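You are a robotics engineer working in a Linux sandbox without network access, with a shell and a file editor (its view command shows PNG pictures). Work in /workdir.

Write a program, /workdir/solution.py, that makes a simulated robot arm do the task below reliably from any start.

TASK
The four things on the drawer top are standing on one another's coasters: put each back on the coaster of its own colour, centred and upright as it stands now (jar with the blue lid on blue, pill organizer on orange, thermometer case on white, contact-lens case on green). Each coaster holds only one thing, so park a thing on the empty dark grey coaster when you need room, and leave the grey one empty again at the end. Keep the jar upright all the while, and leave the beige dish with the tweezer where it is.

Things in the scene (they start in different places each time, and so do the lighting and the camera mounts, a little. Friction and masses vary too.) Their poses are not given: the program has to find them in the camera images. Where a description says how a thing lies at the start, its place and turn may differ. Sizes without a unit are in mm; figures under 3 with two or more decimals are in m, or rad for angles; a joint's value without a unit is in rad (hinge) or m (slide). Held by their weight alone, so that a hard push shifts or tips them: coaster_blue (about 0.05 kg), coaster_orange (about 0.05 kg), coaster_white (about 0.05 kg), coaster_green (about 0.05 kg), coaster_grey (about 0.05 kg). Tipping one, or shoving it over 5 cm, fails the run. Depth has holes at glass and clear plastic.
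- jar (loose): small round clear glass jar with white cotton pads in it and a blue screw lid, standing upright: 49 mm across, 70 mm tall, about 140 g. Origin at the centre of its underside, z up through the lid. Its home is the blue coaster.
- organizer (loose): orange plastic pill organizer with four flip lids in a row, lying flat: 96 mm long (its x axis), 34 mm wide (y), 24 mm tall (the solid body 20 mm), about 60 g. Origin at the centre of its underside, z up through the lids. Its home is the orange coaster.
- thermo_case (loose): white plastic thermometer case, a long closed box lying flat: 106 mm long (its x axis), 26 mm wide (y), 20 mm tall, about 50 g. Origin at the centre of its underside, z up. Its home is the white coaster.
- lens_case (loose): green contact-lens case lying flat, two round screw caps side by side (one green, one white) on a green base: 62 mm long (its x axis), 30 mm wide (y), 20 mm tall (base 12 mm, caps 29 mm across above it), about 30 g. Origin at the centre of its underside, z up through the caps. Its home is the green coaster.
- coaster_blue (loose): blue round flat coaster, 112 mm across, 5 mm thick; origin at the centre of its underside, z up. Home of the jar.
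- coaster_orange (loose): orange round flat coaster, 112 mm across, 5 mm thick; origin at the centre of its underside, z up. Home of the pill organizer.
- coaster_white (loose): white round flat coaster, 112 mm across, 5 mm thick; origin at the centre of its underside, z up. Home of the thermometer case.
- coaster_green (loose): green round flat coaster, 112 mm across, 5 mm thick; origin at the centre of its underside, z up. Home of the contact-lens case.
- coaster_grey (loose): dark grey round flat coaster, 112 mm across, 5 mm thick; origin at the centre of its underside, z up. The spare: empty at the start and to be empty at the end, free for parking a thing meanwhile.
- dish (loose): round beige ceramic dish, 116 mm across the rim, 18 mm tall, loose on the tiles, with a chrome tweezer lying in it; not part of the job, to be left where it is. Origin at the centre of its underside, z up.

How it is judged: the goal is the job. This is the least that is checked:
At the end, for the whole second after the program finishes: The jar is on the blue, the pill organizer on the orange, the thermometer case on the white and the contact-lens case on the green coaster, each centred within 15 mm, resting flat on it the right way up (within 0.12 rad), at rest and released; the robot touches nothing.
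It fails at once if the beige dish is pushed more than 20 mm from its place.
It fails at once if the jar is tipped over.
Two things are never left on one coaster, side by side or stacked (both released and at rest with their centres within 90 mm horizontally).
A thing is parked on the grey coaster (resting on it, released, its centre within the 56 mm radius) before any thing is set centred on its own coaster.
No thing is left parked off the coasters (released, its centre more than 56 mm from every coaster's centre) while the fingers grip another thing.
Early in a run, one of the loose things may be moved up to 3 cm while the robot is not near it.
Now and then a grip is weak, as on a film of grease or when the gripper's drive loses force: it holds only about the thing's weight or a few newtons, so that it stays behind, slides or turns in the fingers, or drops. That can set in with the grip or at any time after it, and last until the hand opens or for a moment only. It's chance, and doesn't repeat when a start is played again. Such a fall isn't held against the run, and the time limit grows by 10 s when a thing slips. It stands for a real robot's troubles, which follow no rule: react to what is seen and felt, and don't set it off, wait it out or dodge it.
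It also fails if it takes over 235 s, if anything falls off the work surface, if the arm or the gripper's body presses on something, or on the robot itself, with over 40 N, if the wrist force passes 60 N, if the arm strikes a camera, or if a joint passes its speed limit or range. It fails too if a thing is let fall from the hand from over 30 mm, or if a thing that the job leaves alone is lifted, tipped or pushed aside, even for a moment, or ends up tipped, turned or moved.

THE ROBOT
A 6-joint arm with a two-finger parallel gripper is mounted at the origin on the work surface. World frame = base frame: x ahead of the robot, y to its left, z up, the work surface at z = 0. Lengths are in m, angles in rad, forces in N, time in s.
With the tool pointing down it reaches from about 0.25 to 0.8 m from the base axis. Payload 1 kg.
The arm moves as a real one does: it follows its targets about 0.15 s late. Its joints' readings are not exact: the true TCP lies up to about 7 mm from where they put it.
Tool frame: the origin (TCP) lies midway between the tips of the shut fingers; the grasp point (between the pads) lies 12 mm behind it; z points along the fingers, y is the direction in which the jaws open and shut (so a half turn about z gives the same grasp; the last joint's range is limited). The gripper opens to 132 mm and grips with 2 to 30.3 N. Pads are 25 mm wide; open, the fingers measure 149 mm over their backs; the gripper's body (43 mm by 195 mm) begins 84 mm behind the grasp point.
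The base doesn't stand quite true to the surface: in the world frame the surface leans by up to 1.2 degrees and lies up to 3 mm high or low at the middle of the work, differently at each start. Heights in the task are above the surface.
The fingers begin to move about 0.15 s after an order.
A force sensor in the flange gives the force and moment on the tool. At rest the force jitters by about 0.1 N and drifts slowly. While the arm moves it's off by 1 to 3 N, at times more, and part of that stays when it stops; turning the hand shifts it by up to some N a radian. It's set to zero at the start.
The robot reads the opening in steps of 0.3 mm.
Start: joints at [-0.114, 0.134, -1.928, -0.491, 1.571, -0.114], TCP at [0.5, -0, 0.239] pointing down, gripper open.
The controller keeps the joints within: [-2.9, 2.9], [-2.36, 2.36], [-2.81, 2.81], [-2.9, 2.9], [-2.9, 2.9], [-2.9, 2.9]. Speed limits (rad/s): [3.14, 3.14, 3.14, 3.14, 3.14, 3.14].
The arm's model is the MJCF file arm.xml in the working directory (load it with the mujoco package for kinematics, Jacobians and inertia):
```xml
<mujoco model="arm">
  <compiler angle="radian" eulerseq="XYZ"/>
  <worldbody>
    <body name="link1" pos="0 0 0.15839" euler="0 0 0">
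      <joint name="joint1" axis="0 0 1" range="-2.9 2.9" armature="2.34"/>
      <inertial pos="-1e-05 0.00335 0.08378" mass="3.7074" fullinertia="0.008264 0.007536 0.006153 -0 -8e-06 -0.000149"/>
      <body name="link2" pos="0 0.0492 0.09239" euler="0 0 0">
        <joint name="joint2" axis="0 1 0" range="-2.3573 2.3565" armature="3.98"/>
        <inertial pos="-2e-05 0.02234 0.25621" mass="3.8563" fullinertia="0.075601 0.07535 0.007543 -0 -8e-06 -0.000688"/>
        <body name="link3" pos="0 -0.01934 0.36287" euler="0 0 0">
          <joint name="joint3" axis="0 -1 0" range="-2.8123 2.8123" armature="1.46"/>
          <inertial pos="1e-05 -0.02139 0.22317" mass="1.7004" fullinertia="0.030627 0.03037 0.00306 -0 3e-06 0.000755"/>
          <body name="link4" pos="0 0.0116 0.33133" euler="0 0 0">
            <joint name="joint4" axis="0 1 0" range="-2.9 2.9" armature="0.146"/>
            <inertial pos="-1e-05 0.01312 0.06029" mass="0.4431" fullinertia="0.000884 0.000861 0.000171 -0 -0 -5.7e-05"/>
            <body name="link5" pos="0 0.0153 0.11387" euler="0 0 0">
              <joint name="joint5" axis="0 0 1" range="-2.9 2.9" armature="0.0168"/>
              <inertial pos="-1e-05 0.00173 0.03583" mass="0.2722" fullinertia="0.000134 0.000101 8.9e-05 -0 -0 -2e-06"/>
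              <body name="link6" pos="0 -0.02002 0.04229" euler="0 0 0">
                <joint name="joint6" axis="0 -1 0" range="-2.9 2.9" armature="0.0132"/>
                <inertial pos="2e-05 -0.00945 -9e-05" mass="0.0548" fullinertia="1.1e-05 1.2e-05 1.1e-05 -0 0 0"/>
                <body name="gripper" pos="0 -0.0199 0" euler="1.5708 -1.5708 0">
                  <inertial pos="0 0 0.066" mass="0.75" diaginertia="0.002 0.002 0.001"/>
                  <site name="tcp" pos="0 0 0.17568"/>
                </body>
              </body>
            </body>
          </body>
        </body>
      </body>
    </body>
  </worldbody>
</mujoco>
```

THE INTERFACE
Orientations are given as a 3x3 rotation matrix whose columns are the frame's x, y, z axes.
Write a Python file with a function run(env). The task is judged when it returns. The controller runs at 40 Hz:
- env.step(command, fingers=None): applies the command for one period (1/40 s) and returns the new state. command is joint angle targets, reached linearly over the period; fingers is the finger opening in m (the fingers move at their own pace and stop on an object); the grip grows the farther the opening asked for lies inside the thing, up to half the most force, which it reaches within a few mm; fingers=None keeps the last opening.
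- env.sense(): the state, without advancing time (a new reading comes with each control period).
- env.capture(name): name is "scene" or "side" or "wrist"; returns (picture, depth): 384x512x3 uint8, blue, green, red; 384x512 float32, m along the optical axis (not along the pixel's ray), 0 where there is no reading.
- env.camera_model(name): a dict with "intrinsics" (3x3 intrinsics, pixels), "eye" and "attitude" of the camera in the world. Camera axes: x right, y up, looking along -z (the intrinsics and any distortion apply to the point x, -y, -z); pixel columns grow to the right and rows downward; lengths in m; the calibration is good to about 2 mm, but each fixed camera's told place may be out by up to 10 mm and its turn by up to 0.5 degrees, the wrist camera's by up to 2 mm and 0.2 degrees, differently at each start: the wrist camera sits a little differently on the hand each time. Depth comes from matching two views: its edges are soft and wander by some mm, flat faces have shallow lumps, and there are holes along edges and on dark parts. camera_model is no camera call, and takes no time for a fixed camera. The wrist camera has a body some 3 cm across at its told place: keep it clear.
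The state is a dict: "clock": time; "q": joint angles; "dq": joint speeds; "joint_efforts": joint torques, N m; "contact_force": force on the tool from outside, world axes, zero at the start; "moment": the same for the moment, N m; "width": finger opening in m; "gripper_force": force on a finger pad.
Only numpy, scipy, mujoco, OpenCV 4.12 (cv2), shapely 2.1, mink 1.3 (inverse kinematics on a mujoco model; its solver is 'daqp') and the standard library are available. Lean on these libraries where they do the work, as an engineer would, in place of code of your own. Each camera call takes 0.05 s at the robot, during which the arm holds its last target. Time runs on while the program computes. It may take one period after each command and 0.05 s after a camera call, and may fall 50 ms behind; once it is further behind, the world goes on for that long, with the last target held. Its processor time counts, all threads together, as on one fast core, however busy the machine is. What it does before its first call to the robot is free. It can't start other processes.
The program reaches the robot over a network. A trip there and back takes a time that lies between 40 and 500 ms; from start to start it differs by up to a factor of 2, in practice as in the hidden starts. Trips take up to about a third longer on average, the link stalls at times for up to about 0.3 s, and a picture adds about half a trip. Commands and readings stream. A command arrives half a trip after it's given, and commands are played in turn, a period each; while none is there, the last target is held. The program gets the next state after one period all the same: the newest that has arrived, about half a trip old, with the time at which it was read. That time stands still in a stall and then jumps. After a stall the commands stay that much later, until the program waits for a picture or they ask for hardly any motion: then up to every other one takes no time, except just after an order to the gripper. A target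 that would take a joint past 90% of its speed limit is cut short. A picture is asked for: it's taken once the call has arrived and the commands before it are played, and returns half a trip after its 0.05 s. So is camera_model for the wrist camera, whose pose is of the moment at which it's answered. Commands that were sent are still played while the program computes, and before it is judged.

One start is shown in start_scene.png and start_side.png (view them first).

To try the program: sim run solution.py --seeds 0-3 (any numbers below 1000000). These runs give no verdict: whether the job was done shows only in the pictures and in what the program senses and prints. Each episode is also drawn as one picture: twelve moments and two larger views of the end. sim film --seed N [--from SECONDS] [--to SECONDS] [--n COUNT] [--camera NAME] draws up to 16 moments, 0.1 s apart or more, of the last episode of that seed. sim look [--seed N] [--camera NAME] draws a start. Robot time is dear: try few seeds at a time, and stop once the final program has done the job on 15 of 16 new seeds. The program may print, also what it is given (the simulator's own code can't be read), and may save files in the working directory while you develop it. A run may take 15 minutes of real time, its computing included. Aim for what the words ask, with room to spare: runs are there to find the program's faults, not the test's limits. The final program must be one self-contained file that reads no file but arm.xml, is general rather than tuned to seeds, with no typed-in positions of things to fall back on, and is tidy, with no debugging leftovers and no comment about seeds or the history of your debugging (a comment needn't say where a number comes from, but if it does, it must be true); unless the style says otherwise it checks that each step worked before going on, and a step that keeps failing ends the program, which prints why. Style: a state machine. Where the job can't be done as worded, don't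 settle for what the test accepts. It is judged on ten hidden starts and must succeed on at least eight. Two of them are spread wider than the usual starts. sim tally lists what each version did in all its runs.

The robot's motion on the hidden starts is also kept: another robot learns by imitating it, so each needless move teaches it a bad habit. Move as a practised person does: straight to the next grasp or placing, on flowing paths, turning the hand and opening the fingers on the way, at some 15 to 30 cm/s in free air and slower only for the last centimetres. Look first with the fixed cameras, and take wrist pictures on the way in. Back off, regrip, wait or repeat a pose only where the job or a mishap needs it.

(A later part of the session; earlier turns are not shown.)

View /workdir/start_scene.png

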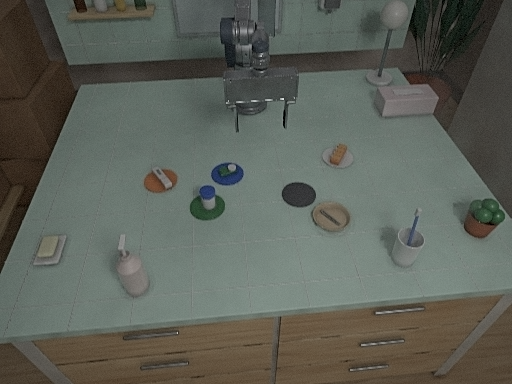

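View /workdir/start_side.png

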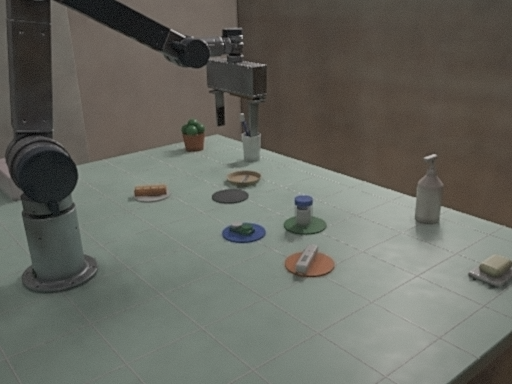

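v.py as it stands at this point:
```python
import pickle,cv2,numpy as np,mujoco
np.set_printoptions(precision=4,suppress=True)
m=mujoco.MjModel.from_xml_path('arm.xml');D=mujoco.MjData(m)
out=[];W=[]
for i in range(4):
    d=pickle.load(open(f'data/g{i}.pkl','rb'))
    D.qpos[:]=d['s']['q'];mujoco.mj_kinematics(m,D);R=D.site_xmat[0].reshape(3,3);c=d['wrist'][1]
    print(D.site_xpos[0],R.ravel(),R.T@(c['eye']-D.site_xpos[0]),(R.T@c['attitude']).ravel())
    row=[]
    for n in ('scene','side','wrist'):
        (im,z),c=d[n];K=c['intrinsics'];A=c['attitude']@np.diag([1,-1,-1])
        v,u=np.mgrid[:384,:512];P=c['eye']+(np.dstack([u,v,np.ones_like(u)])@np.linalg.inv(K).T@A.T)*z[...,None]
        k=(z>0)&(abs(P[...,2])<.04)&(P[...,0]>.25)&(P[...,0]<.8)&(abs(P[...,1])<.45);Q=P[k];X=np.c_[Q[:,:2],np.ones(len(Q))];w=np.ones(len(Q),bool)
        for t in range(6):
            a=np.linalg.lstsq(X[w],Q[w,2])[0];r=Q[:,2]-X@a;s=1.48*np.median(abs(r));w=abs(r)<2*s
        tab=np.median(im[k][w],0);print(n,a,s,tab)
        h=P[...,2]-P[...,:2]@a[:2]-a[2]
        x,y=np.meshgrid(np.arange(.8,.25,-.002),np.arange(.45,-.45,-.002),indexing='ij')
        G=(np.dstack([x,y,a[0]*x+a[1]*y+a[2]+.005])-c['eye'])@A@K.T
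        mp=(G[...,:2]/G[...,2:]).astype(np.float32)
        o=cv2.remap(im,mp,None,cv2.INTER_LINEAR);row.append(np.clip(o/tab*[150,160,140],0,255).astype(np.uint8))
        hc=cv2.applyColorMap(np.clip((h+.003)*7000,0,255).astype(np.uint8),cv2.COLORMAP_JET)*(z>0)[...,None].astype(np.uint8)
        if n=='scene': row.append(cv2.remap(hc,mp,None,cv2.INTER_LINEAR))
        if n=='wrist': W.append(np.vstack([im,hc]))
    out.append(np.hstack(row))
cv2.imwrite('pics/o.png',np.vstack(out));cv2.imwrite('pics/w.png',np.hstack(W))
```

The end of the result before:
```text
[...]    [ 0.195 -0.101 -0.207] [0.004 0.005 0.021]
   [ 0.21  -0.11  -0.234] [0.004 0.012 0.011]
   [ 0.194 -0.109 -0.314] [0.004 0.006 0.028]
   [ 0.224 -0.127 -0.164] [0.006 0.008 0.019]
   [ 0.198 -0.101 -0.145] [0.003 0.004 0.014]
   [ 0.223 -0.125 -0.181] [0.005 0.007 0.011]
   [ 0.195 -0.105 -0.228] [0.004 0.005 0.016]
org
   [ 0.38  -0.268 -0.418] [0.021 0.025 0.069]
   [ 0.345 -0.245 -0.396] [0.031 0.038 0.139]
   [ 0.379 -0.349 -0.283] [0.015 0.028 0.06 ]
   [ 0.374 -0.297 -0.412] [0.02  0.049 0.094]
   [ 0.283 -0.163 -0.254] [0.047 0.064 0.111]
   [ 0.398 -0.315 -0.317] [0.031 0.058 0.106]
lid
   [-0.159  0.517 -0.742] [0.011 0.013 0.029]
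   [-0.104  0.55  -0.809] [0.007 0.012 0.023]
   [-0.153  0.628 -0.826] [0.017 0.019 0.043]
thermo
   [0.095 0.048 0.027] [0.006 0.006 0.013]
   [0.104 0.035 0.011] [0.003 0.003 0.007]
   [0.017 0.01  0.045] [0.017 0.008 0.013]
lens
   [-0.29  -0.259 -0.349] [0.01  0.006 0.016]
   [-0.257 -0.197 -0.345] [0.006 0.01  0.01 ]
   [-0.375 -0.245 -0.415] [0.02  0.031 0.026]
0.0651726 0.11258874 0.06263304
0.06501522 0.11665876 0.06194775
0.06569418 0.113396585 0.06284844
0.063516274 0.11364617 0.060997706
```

```bash
cd /workdir; cat > solution.py <<'E'
"""Put four things back on the coasters of their own colours, using the grey one as a spare.

The job is a state machine (class Job):

    SURVEY -> CHOOSE -> APPROACH -> GRASP -> CARRY -> SET_DOWN -> RELEASE -> CHOOSE ...
    CHOOSE -> INSPECT -> DONE       once everything is home
    any    -> SEARCH -> GRASP       when a thing has slipped or is not where it was expected

The scene camera gives the layout; a wrist picture on the way in to each grasp and each
placing gives the exact poses, relative to the hand.
"""
from collections import Counter
from dataclasses import dataclass
from enum import Enum, auto

import cv2
import mink
import mujoco
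import numpy as np
from scipy.optimize import linear_sum_assignment
from scipy.signal.windows import tukey
from scipy.spatial import cKDTree
from scipy.spatial.transform import Rotation


@dataclass(frozen=True)
class Thing:
    name: str
    home: str
    colours: tuple
    length: float
    width: float
    height: float
    tip_height: float  # of the fingertips above its underside, when gripped


JAR = Thing("jar", "blue", ("blue",), 0.049, 0.049, 0.070, 0.045)
THINGS = (
    JAR,
    Thing("pill organizer", "orange", ("orange",), 0.096, 0.034, 0.024, 0.0045),
    Thing("thermometer case", "white", ("neutral",), 0.106, 0.026, 0.020, 0.0045),
    Thing("contact-lens case", "green", ("green", "neutral"), 0.062, 0.030, 0.020, 0.0045),
)
SPARE = "grey"
COASTERS = tuple(thing.home for thing in THINGS) + (SPARE,)
COASTER_RADIUS, COASTER_TOP = 0.056, 0.005
DISH_RADIUS, DISH_TOP = 0.058, 0.018

PERIOD = 1 / 40
SPEED, ACCELERATION = 0.30, 1.2
TURN_SPEED, TURN_ACCELERATION = 1.8, 7.0
LANDING_SPEED, LANDING_ACCELERATION = 0.15, 0.5
REACH = (0.26, 0.80)
TWIST_LIMIT = 2.2      # of the hand's yaw from the direction in which the arm points
OPENING = 0.085
CARRY_HEIGHT = 0.045   # least height of the load's underside, or the fingertips, in transit
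HEADROOM = 0.018       # above whatever is passed over
ELBOW_ROOM = 0.045     # beside it: it may have been moved since it was seen
HOVER = 0.035          # of the fingertips above a thing while its picture is taken
CONTACT_FORCE = 7.0
CENTRED = 0.009
UPRIGHT = 0.10
MAX_TRIES = 5

UP = np.array([0.0, 0.0, 1.0])
FLIP = np.diag([1.0, -1.0, -1.0])


class Abort(Exception):
    """The job cannot go on; the message says why."""


def distance(a, b):
    """Horizontal distance between points."""
    return np.linalg.norm(np.asarray(a)[..., :2] - np.asarray(b)[..., :2], axis=-1)


def heading(yaw):
    return np.array([np.cos(yaw), np.sin(yaw), 0.0])


def angle_between(a, b):
    return np.arccos(np.clip(a @ b, -1.0, 1.0))


def twist(yaw, point):
    return yaw - np.arctan2(point[1], point[0])


# ---------------------------------------------------------------- motion
# A hand pose is (x, y, z, yaw, tilt_x, tilt_y): the TCP, the turn of the downward-pointing
# tool, and a horizontal rotation vector that leans it.

def hand_pose(point, yaw, up=UP):
    tilt = np.cross(UP, up) / np.sinc(angle_between(UP, up) / np.pi)
    return np.array([*point, yaw, *tilt[:2]])


def attitude(pose):
    lean = Rotation.from_rotvec([pose[4], pose[5], 0.0])
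    return (lean * Rotation.from_rotvec(pose[3] * UP)).as_matrix() @ FLIP


def ramp(length, turn=0.0, speed=SPEED, acceleration=ACCELERATION):
    """Smooth progress from 0 to 1, a value per period, for a move of this length and turn."""
    duration, blend = 0.2, 0.2
    for size, v, a in ((abs(length), speed, acceleration), (abs(turn), TURN_SPEED, TURN_ACCELERATION)):
        run_up = min(np.pi * v / (2 * a), np.sqrt(np.pi * size / (2 * a)))
        duration = max(duration, 2 * run_up, size / v + run_up)
        blend = max(blend, 2 * run_up)
    rate = tukey(int(np.ceil(duration / PERIOD)) + 1, blend / duration)[1:-1]
    return np.cumsum(rate) / rate.sum()


def delayed(progress, delay, count):
    return np.concatenate([np.zeros(delay), progress, np.ones(count - delay - len(progress))])


def turn_between(start, goal):
    return np.linalg.norm(goal[3:] - start[3:])


def landing(start, goal, straight):
    """A descent that is lined up with the goal before its last `straight` metres."""
    drop = start[2] - goal[2]
    across = ramp(distance(start, goal), turn_between(start, goal))
    down = ramp(drop, speed=LANDING_SPEED, acceleration=LANDING_ACCELERATION)
    delay = max(0, len(across) - 2 - int(np.sum(drop * (1 - down) > straight)))
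    count = max(len(across), delay + len(down))
    path = start + np.outer(delayed(across, 0, count), goal - start)
    path[:, 2] = start[2] - drop * delayed(down, delay, count)
    return path


def bowed(start, goal, bow, progress):
    """Poses from start to goal on a parabola that swings `bow` metres to the left."""
    path = start + np.outer(progress, goal - start)
    left = np.array([start[1] - goal[1], goal[0] - start[0]]) / max(distance(start, goal), 1e-6)
    path[:, :2] += np.outer(4 * bow * progress * (1 - progress), left)
    return path


def flight(start, goal, bow, floor):
    """Rise, cross and sink in one blended move that stays above the heights `floor(path)`."""
    span = max(distance(start, goal), 1e-6)
    across = ramp(span + 8 * bow ** 2 / (3 * span), turn_between(start, goal))
    track = bowed(start, goal, bow, across)
    least = floor(track)
    end = max(goal[2], least[-1])
    cruise = max(start[2], least.max(), end)
    least = np.where(distance(track, start) > 0.001, least - HEADROOM * 0.6, -np.inf)
    up, down = ramp(cruise - start[2]), ramp(cruise - end)

    for wait in range(len(up) + 1):
        rising = start[2] + (cruise - start[2]) * delayed(up, 0, len(up) + len(across))
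        if np.all(rising[wait:wait + len(across)] >= least):
            break
    for sink_from in range(0, wait + len(across) + 2, 2):
        count = max(len(up), wait + len(across), sink_from + len(down))
        sinking = np.interp(np.linspace(0, len(down) - 1, count - sink_from), np.arange(len(down)), down)
        z = (start[2] + (cruise - start[2]) * delayed(up, 0, count)
             - (cruise - end) * delayed(sinking, sink_from, count))
        if np.all(z[wait:wait + len(across)] >= least):
            break
    path = bowed(start, goal, bow, delayed(across, wait, count))
    path[:, 2] = z
    return path


class Arm:
    """Streams hand poses to the robot and keeps its newest state."""

    def __init__(self, env):
        self.env = env
        model = mujoco.MjModel.from_xml_path("arm.xml")
        self.ordered, self.sensed = mink.Configuration(model), mink.Configuration(model)
        self.task = mink.FrameTask("tcp", "site", position_cost=1.0, orientation_cost=0.3)
        self.limits = [mink.ConfigurationLimit(model, min_distance_from_limits=0.05)]
        self.state = env.sense()
        self.ordered.update(self.state["q"])
        point, axes = self.tool()
        self.pose = hand_pose(point, np.arctan2(axes[1, 0], axes[0, 0]), -axes[:, 2])

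        camera = env.camera_model("wrist")
        self.state = env.sense()
        point, axes = self.tool()
        self.mount = dict(camera, eye=axes.T @ (camera["eye"] - point), attitude=axes.T @ camera["attitude"])

    def tool(self):
        """The TCP and the tool's axes according to the joints' readings."""
        self.sensed.update(self.state["q"])
        frame = self.sensed.get_transform_frame_to_world("tcp", "site")
        return frame.translation(), frame.rotation().as_matrix()

    def wrist_camera(self):
        point, axes = self.tool()
        return dict(self.mount, eye=point + axes @ self.mount["eye"], attitude=axes @ self.mount["attitude"])

    def step(self, pose, fingers=None):
        before = self.ordered.q
        self.task.set_target(mink.SE3.from_rotation_and_translation(mink.SO3.from_matrix(attitude(pose)), pose[:3]))
        for _ in range(2):
            change = mink.solve_ik(self.ordered, [self.task], 1.0, "daqp", damping=1e-5, limits=self.limits)
            self.ordered.integrate_inplace(change, 1.0)
        change = self.ordered.q - before
        parts = int(np.abs(change).max() / (2.5 * PERIOD)) + 1  # keeps every joint under 2.5 rad/s
        for part in range(1, parts + 1):
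            self.state = self.env.step(before + change * part / parts, fingers)
        self.pose = pose

    def hold(self, seconds, fingers=None, until=lambda: False):
        """Stay put for this long, or until the condition is met; returns whether it was."""
        for _ in range(round(seconds / PERIOD)):
            self.state = self.env.step(self.ordered.q, fingers)
            if until():
                return True
        return False

    def follow(self, path, fingers=None, unless=lambda: False):
        """Run along the path; if `unless` comes true, brake along it and return False."""
        for index, pose in enumerate(path):
            self.step(pose, fingers if index == 0 else None)
            if unless():
                for at in index + np.cumsum(np.linspace(0.9, 0.1, 9)):
                    self.step(np.array([np.interp(at, np.arange(len(path)), column) for column in path.T]))
                return False
        return True

    def lower(self, goal, straight, fingers=None):
        """Descend to the goal, or to where something is met; returns the height left over."""
        free = self.state["contact_force"][2]
        for index, pose in enumerate(landing(self.pose, goal, straight)):
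            self.step(pose, fingers if index == 0 else None)
            if self.state["contact_force"][2] - free > CONTACT_FORCE:
                relieved = pose.copy()
                relieved[2] = self.tool()[0][2] + 0.001
                self.follow(np.linspace(pose, relieved, 5)[1:])
                break
        return self.pose[2] - goal[2]


# ---------------------------------------------------------------- vision

@dataclass
class Plane:
    """z = slope . (x, y) + level"""
    slope: np.ndarray
    level: float

    @classmethod
    def fit(cls, points):
        """Least squares, with outliers trimmed away."""
        terms = np.column_stack([points[:, :2], np.ones(len(points))])
        keep = np.ones(len(points), bool)
        for _ in range(5):
            solution = np.linalg.lstsq(terms[keep], points[keep, 2], rcond=None)[0]
            error = np.abs(terms @ solution - points[:, 2])
            keep = error <= 2.5 * np.median(error)
        return cls(solution[:2], solution[2])

    def z(self, points):
        return points[..., 0] * float(self.slope[0]) + points[..., 1] * float(self.slope[1]) + float(self.level)

    def above(self, point, height):
        return np.array([point[0], point[1], self.z(point) + height])

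    def through(self, point):
        return Plane(self.slope, point[2] - self.slope @ point[:2])

    @property
    def normal(self):
        normal = np.array([*-self.slope, 1.0])
        return normal / np.linalg.norm(normal)


@dataclass
class Sighting:
    """A thing's pose: the centre of its underside, its long axis and its up axis."""
    origin: np.ndarray
    yaw: float
    up: np.ndarray
    whole: bool = True  # whether a top face of the right size was seen


class View:
    """A picture as world points, their heights above the tiles, and masks of colours."""

    def __init__(self, picture, depth, camera, surface):
        self.eye = camera["eye"]
        self.projection = camera["intrinsics"] @ (camera["attitude"] @ FLIP).T
        rows, columns = np.indices(depth.shape, dtype=np.float32)
        self.points = cv2.transform(cv2.merge([columns * depth, rows * depth, depth]),
                                    np.column_stack([np.linalg.inv(self.projection), self.eye]))
        self.valid = depth > 0
        blue, green, red = cv2.split(cv2.log(cv2.blur(picture, (3, 3)).astype(np.float32) + 1))
        shades = (red - green, blue - green, green)

        # The tiles are the reference both for height and for colour.
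        points = self.points[::6, ::6].reshape(-1, 3)
        samples = np.column_stack([shade[::6, ::6].ravel() for shade in shades])
        rise = points[:, 2] - surface.z(points)
        low = (self.valid[::6, ::6].ravel() & (np.abs(rise) < 0.045)
               & (points[:, 0] > 0.1) & (distance(points, (0, 0)) < 0.9))
        if low.sum() < 100:
            raise Abort("the work surface is not visible")
        tile = np.median(samples[low & (rise <= np.median(rise[low]))], axis=0)
        self.plane = Plane.fit(points[low & (distance(samples, tile) < 0.04)])
        self.height = self.points[..., 2] - self.plane.z(self.points)

        redness, blueness, lightness = (shade - reference for shade, reference in zip(shades, tile))
        neutral = (redness > 0.045) & (redness < 0.2) & (blueness > -0.035) & (blueness < 0.18)
        self.colour = {
            "blue": (blueness > 0.25) & (redness < 0.05),
            "green": (redness < -0.13) & (blueness < -0.11),
            "orange": (redness > 0.28) & (blueness < -0.1),
            "beige": (redness > 0.14) & (redness <= 0.28) & (blueness < -0.05),
            "white": neutral & (lightness > -0.45),
            "grey": neutral & (lightness <= -0.4),
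            "neutral": neutral,
        }

    def blank_hand(self, tcp, axes, width):
        """Discard the depth readings of the gripper itself."""
        x, y, z = cv2.split(cv2.transform(self.points, np.column_stack([axes.T, -axes.T @ tcp])))
        beside = np.abs(y) - width / 2
        self.valid &= (z > -0.06) & ~((np.abs(x) < 0.017) & (beside > -0.002) & (beside < 0.016) & (z < 0.003))

    def match_disc(self, evidence, near, span, cell, radius, height):
        """The best-fitting disc in a top-down map of the evidence, and its score from 0 to 1."""
        half = int((span + 1.25 * radius) / cell)
        corner = self.plane.above(np.asarray(near)[:2] - half * cell, height)
        grid = np.column_stack([cell * np.vstack([np.eye(2), self.plane.slope]), corner - self.eye])
        chart = cv2.warpPerspective(evidence.astype(np.float32), self.projection @ grid, (2 * half + 1,) * 2,
                                    flags=cv2.INTER_LINEAR | cv2.WARP_INVERSE_MAP)
        size = int(1.25 * radius / cell)
        r = np.hypot(*np.mgrid[-size:size + 1, -size:size + 1]) * cell / radius
        inner, outer = (r > 0.75) & (r <= 1), (r > 1) & (r < 1.2)
        score = cv2.matchTemplate(chart, (inner / inner.sum() - outer / outer.sum()).astype(np.float32), cv2.TM_CCORR)
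        _, best, _, place = cv2.minMaxLoc(score)
        return self.plane.above(corner[:2] + (np.array(place) + size) * cell, height), best

    def find_disc(self, colour, radius, height):
        """The centre of a disc of this colour anywhere within reach, or None."""
        reachable = cv2.magnitude(self.points[..., 0], self.points[..., 1]) < REACH[1] + radius
        evidence = self.colour[colour] & (~self.valid | (reachable & (np.abs(self.height) < 0.025)))
        centre, score = self.match_disc(evidence, (0.7, 0.0), 0.6, 0.004, radius, height)
        return centre if score > 0.25 else None

    def find_coaster(self, colour, near):
        """The exact centre of a coaster's top, or None. Hidden parts count neither way."""
        hidden = ~self.valid | (self.height > 0.014)
        mask = self.colour["neutral" if colour in ("white", "grey") else colour]
        centre, score = self.match_disc(np.where(hidden, 0.5, mask), near, 0.06, 0.001, COASTER_RADIUS, COASTER_TOP)
        return centre if score > 0.35 else None

    def blobs(self, mask, least):
        """Masks of the connected patches of at least this many pixels."""
        kernel = np.ones((3, 3), np.uint8)
        solid = cv2.morphologyEx((mask & self.valid).astype(np.uint8), cv2.MORPH_CLOSE, kernel)
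        count, labels, stats, _ = cv2.connectedComponentsWithStats(cv2.morphologyEx(solid, cv2.MORPH_OPEN, kernel))
        return [(labels == i) & mask & self.valid for i in range(1, count) if stats[i, cv2.CC_STAT_AREA] >= least]

    def around(self, point, radius):
        return cv2.magnitude(self.points[..., 0] - float(point[0]), self.points[..., 1] - float(point[1])) < radius

    def standing(self, thing, coaster):
        """The pixels over a coaster that are about as high as this thing's top would be."""
        top = COASTER_TOP + thing.height
        return self.valid & self.around(coaster, 0.075) & (self.height > 0.58 * top) & (self.height < top + 0.015)

    def rough_pose(self, thing, coaster):
        """A thing's pose on a coaster from a distant camera, or None."""
        blobs = self.blobs(self.standing(thing, coaster), 15)
        if not blobs:
            return None
        points = self.points[max(blobs, key=np.count_nonzero)][:, :2]
        axis = np.linalg.eigh(np.cov(points.T))[1][:, 1]
        return Sighting(self.plane.above(points.mean(axis=0), COASTER_TOP), np.arctan2(axis[1], axis[0]), UP)

    def find_thing(self, thing, near, span, underside=0.0):
        """A thing's pose from close by, fitted to its top face, or None."""
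        own = np.any([self.colour[colour] for colour in thing.colours], axis=0)
        filled = cv2.morphologyEx(own.astype(np.uint8), cv2.MORPH_CLOSE, np.ones((31, 31), np.uint8)) > 0
        raised = self.height > underside + 0.6 * thing.height
        best, least_misfit = None, np.inf
        for blob in self.blobs(filled & raised & self.around(near, span + thing.length / 2), 150):
            if self.colour[thing.colours[0]][blob].mean() < 0.25:
                continue
            points = self.points[blob].astype(float)
            face = points[::len(points) // 1500 + 1]
            for _ in range(3):
                top = Plane.fit(face)
                face = face[face[:, 2] - top.z(face) > -0.0015]
            axes = attitude(hand_pose(UP, 0.0, top.normal)) @ FLIP
            outline = points[np.abs(points[:, 2] - top.z(points)) < 0.005] @ axes
            centre, sides, degrees = cv2.minAreaRect(outline[:, :2].astype(np.float32))
            origin = axes @ [*centre, top.level * top.normal[2] - thing.height]
            yaw = np.radians(degrees + (90 if sides[1] > sides[0] else 0))
            misfit = max(abs(max(sides) - thing.length), abs(min(sides) - thing.width))
            if misfit < least_misfit:
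                best, least_misfit = Sighting(origin, yaw, top.normal, misfit < 0.010), misfit
        return best


# ---------------------------------------------------------------- the layout

class Layout:
    """Where everything is believed to be, and the ways between."""

    def __init__(self, view):
        self.coasters = {}
        for colour in COASTERS:
            self.coasters[colour] = view.find_disc(colour, COASTER_RADIUS, COASTER_TOP)
            if self.coasters[colour] is None:
                raise LookupError(f"the {colour} coaster is not visible")
        self.dish = view.find_disc("beige", DISH_RADIUS, DISH_TOP / 2)
        if self.dish is None:
            raise LookupError("the dish is not visible")
        self.surface = view.plane.through(np.mean(list(self.coasters.values()), axis=0) * [1, 1, 0])

        # A thing's colour says nothing on its own coaster, where only elimination can put it.
        votes = [[5 if colour == thing.home else
                  np.count_nonzero(view.standing(thing, self.coasters[colour]) & view.colour[thing.home])
                  for colour in COASTERS] for thing in THINGS]
        _, chosen = linear_sum_assignment(np.sqrt(votes), maximize=True)
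        self.seats = {thing: COASTERS[index] for thing, index in zip(THINGS, chosen)}
        self.poses = {}
        for thing, colour in self.seats.items():
            self.poses[thing] = view.rough_pose(thing, self.coasters[colour])
            if self.poses[thing] is None:
                raise LookupError(f"the {thing.name} is not visible")

        # Whatever stands high enough to meet the gripper's body, the robot itself excepted.
        tall = view.points[view.valid & (view.height > 0.095) & (view.height < 0.3)]
        tall = tall[(distance(tall, (0, 0)) < 1.1) & ((np.abs(tall[:, 1]) > 0.17) | (tall[:, 0] > 0.65))]
        self.clutter = cKDTree(tall[::3, :2])

    def moves(self):
        """The remaining (thing, coaster) moves, in the order with the least travel."""
        def plans(seats):
            astray = [thing for thing in THINGS if seats[thing] != thing.home]
            if not astray:
                yield []
            options = [(thing, thing.home) for thing in astray if thing.home not in seats.values()]
            for thing, colour in options or [(thing, SPARE) for thing in astray if thing is not JAR]:
                for rest in plans({**seats, thing: colour}):
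                    yield [(thing, seats[thing], colour)] + rest
        return list(plans(self.seats))

    def obstacles(self, load):
        """(centre, radius, height) of everything on the surface."""
        return [(self.dish, DISH_RADIUS, DISH_TOP + 0.005)] + [
            (pose.origin, thing.length / 2, COASTER_TOP + thing.height)
            for thing, pose in self.poses.items() if thing is not load]

    def route(self, start, goal, load=None):
        """A low, short path. With a load it swings a little to pass beside things, not over them."""
        obstacles = self.obstacles(load)
        girth = max(load.length / 2, 0.035) if load else OPENING / 2 + 0.01

        def floor(path):
            height = np.full(len(path), CARRY_HEIGHT)
            for centre, radius, top in obstacles:
                close = distance(path, centre) < radius + girth + ELBOW_ROOM
                height[close] = np.maximum(height[close], top + HEADROOM)
            return self.surface.z(path) + height + (load.tip_height if load else 0.0)

        def cost(bow):
            path = bowed(start, goal, bow, np.linspace(0, 1, 40))
            length = distance(path[1:], path[:-1]).sum()
            radii = distance(path, (0, 0))
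            barred = (radii < REACH[0]) | (radii > REACH[1]) | (self.clutter.query(path[:, :2])[0] < 0.13)
            over = sum(np.mean(distance(path, centre) < radius + girth) for centre, radius, _ in obstacles)
            return length * (1 + 20 * barred.mean() + (over if load else 0.0)) + (floor(path).max() if load else 0.0)

        bows = distance(start, goal) * np.array([0, 0.06, -0.06, 0.12, -0.12, 0.18, -0.18, 0.25, -0.25])
        return flight(start, goal, min(bows, key=cost), floor)

    def awkwardness(self, point, yaw):
        """A penalty, in rad, for a yaw that overtwists the wrist or brings the hand near clutter."""
        ahead, across = heading(yaw), heading(yaw + np.pi / 2)
        extremes = point + np.array([0.08 * across, -0.08 * across, 0.08 * ahead])
        crowding = max(0.0, 0.06 - self.clutter.query(extremes[:, :2])[0].min())
        return 100 * crowding + 50 * max(0.0, abs(twist(yaw, point)) - TWIST_LIMIT)

    def easiest_yaw(self, point, options, present):
        return min(options, key=lambda yaw: abs(yaw - present) + self.awkwardness(point, yaw))


def any_yaws(present):
    return present + np.linspace(-np.pi / 2, np.pi / 2, 13)


def grasp_yaws(thing, seen, present):
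    return any_yaws(present) if thing is JAR else seen.yaw + np.pi * np.arange(-2, 3)


# ---------------------------------------------------------------- the job

class State(Enum):
    SURVEY = auto()
    CHOOSE = auto()
    APPROACH = auto()
    SEARCH = auto()
    GRASP = auto()
    CARRY = auto()
    SET_DOWN = auto()
    RELEASE = auto()
    INSPECT = auto()
    DONE = auto()


class Job:
    """Each state is a method that acts, checks the outcome and returns the next state."""

    def __init__(self, env):
        self.env = env
        self.arm = Arm(env)
        self.rest = self.arm.pose
        self.failures = Counter()
        self.layout = None
        self.view = None      # the newest wrist view
        self.thing = None     # the thing being moved
        self.target = None    # the colour of the coaster it is going to
        self.held_at = None   # where the hand last felt it

    def run(self):
        state = State.SURVEY
        while state is not State.DONE:
            state = getattr(self, state.name.lower())()

    def retry(self, state, reason):
        """Go to this state, unless the same thing has gone wrong too often."""
        print(f"{self.arm.state['clock']:.1f} s: {reason}")
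        self.failures[reason] += 1
        if self.failures[reason] >= MAX_TRIES:
            raise Abort(f"{reason} ({MAX_TRIES} times)")
        return state

    def fixed_view(self, name):
        return View(*self.env.capture(name), self.env.camera_model(name), Plane(np.zeros(2), 0.0))

    def look(self):
        """Take a wrist picture once the arm has caught up with its target."""
        arm, layout = self.arm, self.layout
        arm.hold(0.125)
        picture, depth = self.env.capture("wrist")
        arm.state = self.env.sense()
        self.view = View(picture, depth, arm.wrist_camera(), layout.surface)
        self.view.blank_hand(*arm.tool(), arm.state["width"])
        layout.surface = layout.surface.through(self.view.plane.above(arm.pose, 0.0))
        return self.view

    def fly(self, point, height, yaw):
        """Take the empty hand to this height over a point, opening it on the way."""
        goal = hand_pose(self.layout.surface.above(point, height), yaw)
        self.arm.follow(self.layout.route(self.arm.pose, goal), OPENING)

    def lost(self):
        """Whether the fingers have shut past the thing; notes the place while they have not."""
        if self.arm.state["width"] < 0.6 * self.thing.width:
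            return True
        self.held_at = self.arm.tool()[0]
        return False

    def slipped(self):
        self.layout.poses[self.thing].origin = self.held_at
        return self.retry(State.SEARCH, f"the {self.thing.name} slipped out of the fingers")

    def seated(self, seen):
        """Whether the newest wrist view shows the thing flat and centred on its target."""
        coaster = self.view.find_coaster(self.target, self.layout.coasters[self.target])
        if coaster is None:
            return False
        self.layout.coasters[self.target] = coaster
        return (distance(seen.origin, coaster) < CENTRED and abs(seen.origin[2] - coaster[2]) < 0.005
                and angle_between(seen.up, self.view.plane.normal) < UPRIGHT)

    def survey(self):
        """Find the coasters, the dish and what stands where; the side camera is the second choice."""
        camera = ("scene", "side")[self.failures.total() % 2]
        try:
            self.layout = Layout(self.fixed_view(camera))
        except LookupError as error:
            return self.retry(State.SURVEY, str(error))
        return State.CHOOSE

    def choose(self):
        """Take the first move of the plan with the least travel."""
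        def travel(plan):
            stops = np.array([self.arm.pose[:3]] + [self.layout.coasters[c] for move in plan for c in move[1:]])
            return distance(stops[1:], stops[:-1]).sum()

        plan = min(self.layout.moves(), key=travel)
        if not plan:
            return State.INSPECT
        self.thing, _, self.target = plan[0]
        return State.APPROACH

    def approach(self):
        """Go to just above the thing and measure its pose."""
        thing, layout, present = self.thing, self.layout, self.arm.pose[3]
        expected = layout.poses[thing]
        yaw = layout.easiest_yaw(expected.origin, grasp_yaws(thing, expected, present), present)
        self.fly(expected.origin, COASTER_TOP + thing.height + HOVER, yaw)
        seen = self.look().find_thing(thing, expected.origin, 0.06)
        if seen is None:
            return self.retry(State.SEARCH, f"the {thing.name} is not where it was expected")
        layout.poses[thing] = seen
        if not seen.whole:
            return self.retry(State.SEARCH, f"the top of the {thing.name} is not fully in view")
        if distance(seen.origin, layout.coasters[self.target]) < COASTER_RADIUS and self.seated(seen):
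            layout.seats[thing] = self.target
            return State.CHOOSE
        return State.GRASP

    def search(self):
        """Look for the thing from higher up, and higher still after each miss."""
        thing, layout = self.thing, self.layout
        reason = f"the {thing.name} cannot be found standing upright"
        near = layout.poses[thing].origin
        self.fly(near - 0.04 * heading(self.arm.pose[3]), 0.12 + 0.04 * self.failures[reason], self.arm.pose[3])
        seen = self.look().find_thing(thing, near, 0.25)
        if seen is not None:
            layout.poses[thing] = seen
        if seen is None or not seen.whole:
            return self.retry(State.SEARCH, reason)
        return State.APPROACH

    def plan_grasp(self):
        """The hand pose and the opening that keep the fingers clear of whatever lies close by."""
        thing, view, present = self.thing, self.view, self.arm.pose[3]
        seen = self.layout.poses[thing]
        middle = seen.origin + seen.up * (thing.tip_height + 0.006) - 0.006 * UP
        others = view.points[view.valid & view.around(middle, 0.09) & (view.points[..., 2] > middle[2] + 0.002)][::3]

        def cost(option):
            yaw, shift, opening = option
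            along = np.abs((others - middle) @ heading(yaw) - shift)
            across = np.abs((others - middle) @ heading(yaw + np.pi / 2))
            in_the_way = np.sum((along < 0.016) & (across > thing.width / 2 + 0.006) & (across < opening / 2 + 0.013))
            return (0.1 * max(0, in_the_way - 3) + abs(yaw - present) + self.layout.awkwardness(middle, yaw)
                    + 40 * abs(shift) - 10 * opening)

        shifts = [0.0] if thing is JAR else thing.length * np.array([0, 0.12, -0.12, 0.24, -0.24])
        yaw, shift, opening = min(((yaw, shift, thing.width + gap) for yaw in grasp_yaws(thing, seen, present)
                                   for shift in shifts for gap in (0.026, 0.014)), key=cost)
        return hand_pose(middle + shift * heading(yaw), yaw, view.plane.normal), opening

    def grasp(self):
        """Lower the fingers round the thing and shut them; check their width and force."""
        thing, arm = self.thing, self.arm
        goal, opening = self.plan_grasp()
        if arm.lower(goal, thing.height - thing.tip_height + 0.005, opening) > 0.007:
            return self.retry(State.APPROACH, f"the fingers met something on the way to the {thing.name}")
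        arm.hold(2.0, 0.0, until=lambda: arm.state["gripper_force"] > 10 or arm.state["width"] < 0.01)
        if abs(arm.state["width"] - thing.width) > 0.008 or arm.state["gripper_force"] <= 10:
            arm.hold(1.5, OPENING, until=lambda: arm.state["width"] > thing.width + 0.01)
            return self.retry(State.APPROACH, f"no firm grip on the {thing.name}")
        return State.CARRY

    def carry(self):
        """Lift the thing and take it to just above its target, feeling for it all the way."""
        thing, arm, layout = self.thing, self.arm, self.layout
        coaster = layout.coasters[self.target]
        yaw = layout.easiest_yaw(coaster, any_yaws(arm.pose[3]), arm.pose[3])
        goal = hand_pose(layout.surface.above(coaster, CARRY_HEIGHT + thing.tip_height), yaw, self.view.plane.normal)
        if not arm.follow(layout.route(arm.pose, goal, thing), unless=self.lost):
            return self.slipped()
        return State.SET_DOWN

    def set_down(self):
        """See where the coaster is and how the thing sits in the fingers, and bring them together."""
        thing, arm, layout = self.thing, self.arm, self.layout
        view = self.look()
        if self.lost():
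            return self.slipped()
        coaster = view.find_coaster(self.target, layout.coasters[self.target])
        if coaster is None:
            return self.retry(State.SET_DOWN, f"the {self.target} coaster is not under the hand")
        layout.coasters[self.target] = coaster

        tcp, axes = arm.tool()
        held = view.find_thing(thing, tcp, 0.03)
        if held is None or not held.whole:
            held = Sighting(tcp + thing.tip_height * axes[:, 2], arm.pose[3], -axes[:, 2])
        # The hand leans to undo any turn of the thing between the pads.
        pitch = np.arctan2(held.up @ axes[:, 0], -held.up @ axes[:, 2])
        lean = np.clip(pitch, -0.5, 0.5) if abs(pitch) > 0.05 else 0.0
        up = Rotation.from_rotvec(lean * axes[:, 1]).apply(view.plane.normal)
        goal = hand_pose(coaster, arm.pose[3], up)
        goal[:3] -= attitude(goal) @ axes.T @ (held.origin - tcp)
        goal[2] = max(goal[2], coaster[2] + 0.002 + 0.0125 * abs(np.sin(lean)))
        arm.lower(goal, 0.012)
        layout.poses[thing] = Sighting(coaster, arm.pose[3], UP)
        return State.RELEASE

    def release(self):
        """Open the fingers and check that the thing stands as it should."""
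        thing, arm, layout = self.thing, self.arm, self.layout
        arm.hold(0.125, OPENING)
        seen = self.look().find_thing(thing, arm.pose, 0.04)
        if not arm.hold(2.0, until=lambda: arm.state["width"] > thing.width + 0.008):
            return self.retry(State.RELEASE, "the fingers did not open")
        if seen is not None:
            layout.poses[thing] = seen
        if seen is None or not seen.whole or not self.seated(seen):
            return self.retry(State.APPROACH, f"the {thing.name} does not sit right on the {self.target} coaster")
        layout.seats[thing] = self.target
        print(f"{arm.state['clock']:.1f} s: the {thing.name} is on the {self.target} coaster")
        return State.CHOOSE

    def inspect(self):
        """Withdraw from the scene camera's line of sight and check that nothing has shifted."""
        layout, pose = self.layout, self.arm.pose
        self.fly(np.array([min(pose[0], self.rest[0]), pose[1]]), self.rest[2], pose[3])
        view = self.fixed_view("scene")
        for thing in THINGS:
            coaster = view.find_coaster(thing.home, layout.coasters[thing.home])
            seen = None if coaster is None else view.rough_pose(thing, coaster)
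            print(thing.name, None if seen is None else np.round((seen.origin - coaster) * 1000, 1))
        return State.DONE


def run(env):
    cv2.setNumThreads(1)
    try:
        Job(env).run()
        print("Done: every thing is on its own coaster.")
    except Abort as reason:
        print(f"Giving up: {reason}.")
E
cat > hook.py <<'E'

# ---- development recorder
import pickle, time
_run=run
class Rec:
    def __init__(s,env): s.e=env; s.log=[]; s.pics=[]; s.tag=''; s.f=None; s.cams={}
    def step(s,q,f=None):
        st=s.e.step(q,f)
        if f is not None: s.f=f
        s.log.append((s.tag,np.array(q),s.f,st)); return st
    def sense(s): return s.e.sense()
    def camera_model(s,n): s.cams[n]=s.e.camera_model(n); return s.cams[n]
    def capture(s,n):
        p=s.e.capture(n); s.pics.append(dict(tag=s.tag,name=n,pic=p,state=s.e.sense(),i=len(s.log))); return p
def run(env):
    np.set_printoptions(precision=1,suppress=True)
    r=Rec(env); notes=[]
    for st in State:
        n=st.name.lower()
        if hasattr(Job,n):
            def mk(n,f):
                def g(self): r.tag=n+':'+(self.thing.name if self.thing else '')+':'+str(self.target); r.job=self; return f(self)
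                return g
            setattr(Job,n,mk(n,getattr(Job,n)))
    vi=View.__init__
    def vinit(self,p,d,c,s): r.pics[-1].update(cam=c,surf=(s.slope,s.level)); vi(self,p,d,c,s)
    View.__init__=vinit
    ft=View.find_thing
    def f2(self,t,*a,**k):
        s=ft(self,t,*a,**k); p,R=r.job.arm.tool()
        notes.append(f"{r.job.arm.state['clock']:.1f} {r.tag} "+('None' if s is None else f"at {s.origin*1e3} h={1e3*(s.origin[2]-self.plane.z(s.origin)):.1f} tool={R.T@(s.origin-p)*1e3} tilt={angle_between(s.up,self.plane.normal):.3f} {s.whole}")); return s
    View.find_thing=f2
    fc=View.find_coaster
    def f3(self,c,near):
        s=fc(self,c,near); notes.append(f"      coaster {c} "+('None' if s is None else f"{s*1e3} moved {(s-near)*1e3}")); return s
    View.find_coaster=f3
    try:
        _run(r)
        r.tag='extra'; r.capture('side'); r.pics[-1].update(cam=r.camera_model('side'))
    finally:
        k=int(r.pics[0]['pic'][0].sum())%100000
        L=r.job.layout
        pickle.dump(dict(log=r.log,pics=r.pics,notes=notes,coasters=L and L.coasters,poses=L and {t.name:p.origin for t,p in L.poses.items()}),open(f'data/r_{k}.pkl','wb')); print('rec',k)
E
cat > go.sh <<'E'
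cat solution.py hook.py $2 > dev.py; sim run dev.py --seeds $1 | tee out.txt
awk '/^seed/{s=$2; sub(":","",s)} /^ *rec /{system("mv data/r_"$2".pkl data/s"s".pkl")}' out.txt
E
cat > t.py <<'E'
import pickle,time
from solution import *
np.set_printoptions(precision=3,suppress=True);cv2.setNumThreads(1)
for i in range(4):
    d=pickle.load(open(f'data/g{i}.pkl','rb'))
    for n in('scene','side'):
        t=time.process_time();v=View(*d[n][0],d[n][1],Plane(np.zeros(2),0.));t1=time.process_time()
        try:L=Layout(v)
        except LookupError as e: print(e);continue
        print(i,n,t1-t,time.process_time()-t1,L.coasters,L.dish,[(t.name,L.seats[t],L.poses[t].origin[:2],round(L.poses[t].yaw%np.pi,2)) for t in THINGS])
E
python t.py
```

```text
0 scene 0.01639180200000001 0.02066747499999999 {'blue': array([ 0.58 , -0.096,  0.019]), 'orange': array([0.588, 0.112, 0.023]), 'white': array([ 0.384, -0.232,  0.018]), 'green': array([ 0.544, -0.268,  0.016]), 'grey': array([0.4  , 0.272, 0.026])} [0.46  0.024 0.026] [('jar', 'green', array([ 0.55 , -0.266], dtype=float32), np.float64(0.37)), ('pill organizer', 'white', array([ 0.381, -0.232], dtype=float32), np.float64(2.6)), ('thermometer case', 'blue', array([ 0.591, -0.094], dtype=float32), np.float64(2.96)), ('contact-lens case', 'orange', array([0.593, 0.111], dtype=float32), np.float64(0.62))]
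0 side 0.009671486999999868 0.020991447000000107 {'blue': array([ 0.58 , -0.096, -0.002]), 'orange': array([0.584, 0.104, 0.001]), 'white': array([ 0.376, -0.228, -0.002]), 'green': array([ 0.54 , -0.276, -0.004]), 'grey': array([0.404, 0.248, 0.005])} [0.476 0.032 0.005] [('jar', 'green', array([ 0.549, -0.276], dtype=float32), np.float64(0.51)), ('pill organizer', 'white', array([ 0.379, -0.235], dtype=float32), np.float64(2.47)), ('thermometer case', 'blue', array([ 0.574, -0.089], dtype=float32), np.float64(2.92)), ('contact-lens case', 'orange', array([0.586, 0.105], dtype=float32), np.float64(0.59))]
1 scene 0.004870733999999821 0.021180796000000113 {'blue': array([ 0.504, -0.08 , -0.004]), 'orange': array([ 0.688,  0.176, -0.006]), 'white': array([ 0.58 , -0.352, -0.006]), 'green': array([ 0.392, -0.364, -0.003]), 'grey': array([ 0.692,  0.036, -0.006])} [0.484 0.28  0.002] [('jar', 'green', array([ 0.39 , -0.364], dtype=float32), np.float64(0.23)), ('pill organizer', 'white', array([ 0.585, -0.354], dtype=float32), np.float64(0.06)), ('thermometer case', 'orange', array([0.686, 0.183], dtype=float32), np.float64(0.79)), ('contact-lens case', 'blue', array([ 0.52 , -0.077], dtype=float32), np.float64(3.08))]
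1 side 0.0030284830000000262 0.019787655000000015 {'blue': array([ 0.496, -0.096, -0.001]), 'orange': array([ 0.68 ,  0.16 , -0.005]), 'white': array([ 0.572, -0.364, -0.002]), 'green': array([ 0.384, -0.376,  0.002]), 'grey': array([ 0.688,  0.024, -0.005])} [0.496 0.276 0.002] [('jar', 'green', array([ 0.381, -0.371], dtype=float32), np.float64(0.96)), ('pill organizer', 'white', array([ 0.567, -0.366], dtype=float32), np.float64(0.01)), ('thermometer case', 'orange', array([0.676, 0.156], dtype=float32), np.float64(0.8)), ('contact-lens case', 'blue', array([ 0.509, -0.088], dtype=float32), np.float64(0.39))]
2 scene 0.005053143999999898 0.020796736000000093 {'blue': array([ 0.484, -0.22 , -0.002]), 'orange': array([ 0.424, -0.088,  0.   ]), 'white': array([0.572, 0.176, 0.007]), 'green': array([0.392, 0.28 , 0.008]), 'grey': array([ 0.636, -0.196, -0.001])} [0.64  0.02  0.008] [('jar', 'white', array([0.575, 0.185], dtype=float32), np.float64(2.67)), ('pill organizer', 'green', array([0.398, 0.286], dtype=float32), np.float64(0.46)), ('thermometer case', 'blue', array([ 0.486, -0.22 ], dtype=float32), np.float64(2.94)), ('contact-lens case', 'orange', array([ 0.43 , -0.087], dtype=float32), np.float64(2.91))]
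2 side 0.002971272000000136 0.020078755999999975 {'blue': array([ 0.48 , -0.228,  0.007]), 'orange': array([ 0.42 , -0.096,  0.009]), 'white': array([0.572, 0.172, 0.016]), 'green': array([0.384, 0.272, 0.016]), 'grey': array([ 0.636, -0.208,  0.009])} [0.66  0.028 0.018] [('jar', 'white', array([0.571, 0.186], dtype=float32), np.float64(0.9)), ('pill organizer', 'green', array([0.39 , 0.277], dtype=float32), np.float64(0.47)), ('thermometer case', 'blue', array([ 0.489, -0.229], dtype=float32), np.float64(2.99)), ('contact-lens case', 'orange', array([ 0.426, -0.087], dtype=float32), np.float64(2.77))]
3 scene 0.0035048230000001013 0.020880365999999873 {'blue': array([0.512, 0.24 , 0.001]), 'orange': array([0.704, 0.024, 0.004]), 'white': array([ 0.488, -0.28 , -0.001]), 'green': array([0.672, 0.164, 0.004]), 'grey': array([0.564, 0.06 , 0.001])} [ 0.66  -0.216  0.007] [('jar', 'white', array([ 0.478, -0.286], dtype=float32), np.float64(0.27)), ('pill organizer', 'green', array([0.669, 0.167], dtype=float32), np.float64(1.19)), ('thermometer case', 'orange', array([0.715, 0.02 ], dtype=float32), np.float64(2.82)), ('contact-lens case', 'blue', array([0.527, 0.235], dtype=float32), np.float64(0.72))]
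3 side 0.003200012999999835 0.02065461600000007 {'blue': array([ 0.508,  0.232, -0.005]), 'orange': array([ 0.696,  0.016, -0.001]), 'white': array([ 0.484, -0.284, -0.005]), 'green': array([ 0.66 ,  0.156, -0.001]), 'grey': array([ 0.56 ,  0.06 , -0.003])} [ 0.676 -0.208  0.003] [('jar', 'white', array([ 0.471, -0.291], dtype=float32), np.float64(0.73)), ('pill organizer', 'green', array([0.664, 0.166], dtype=float32), np.float64(1.04)), ('thermometer case', 'orange', array([0.72 , 0.021], dtype=float32), np.float64(2.84)), ('contact-lens case', 'blue', array([0.521, 0.228], dtype=float32), np.float64(0.93))]
```

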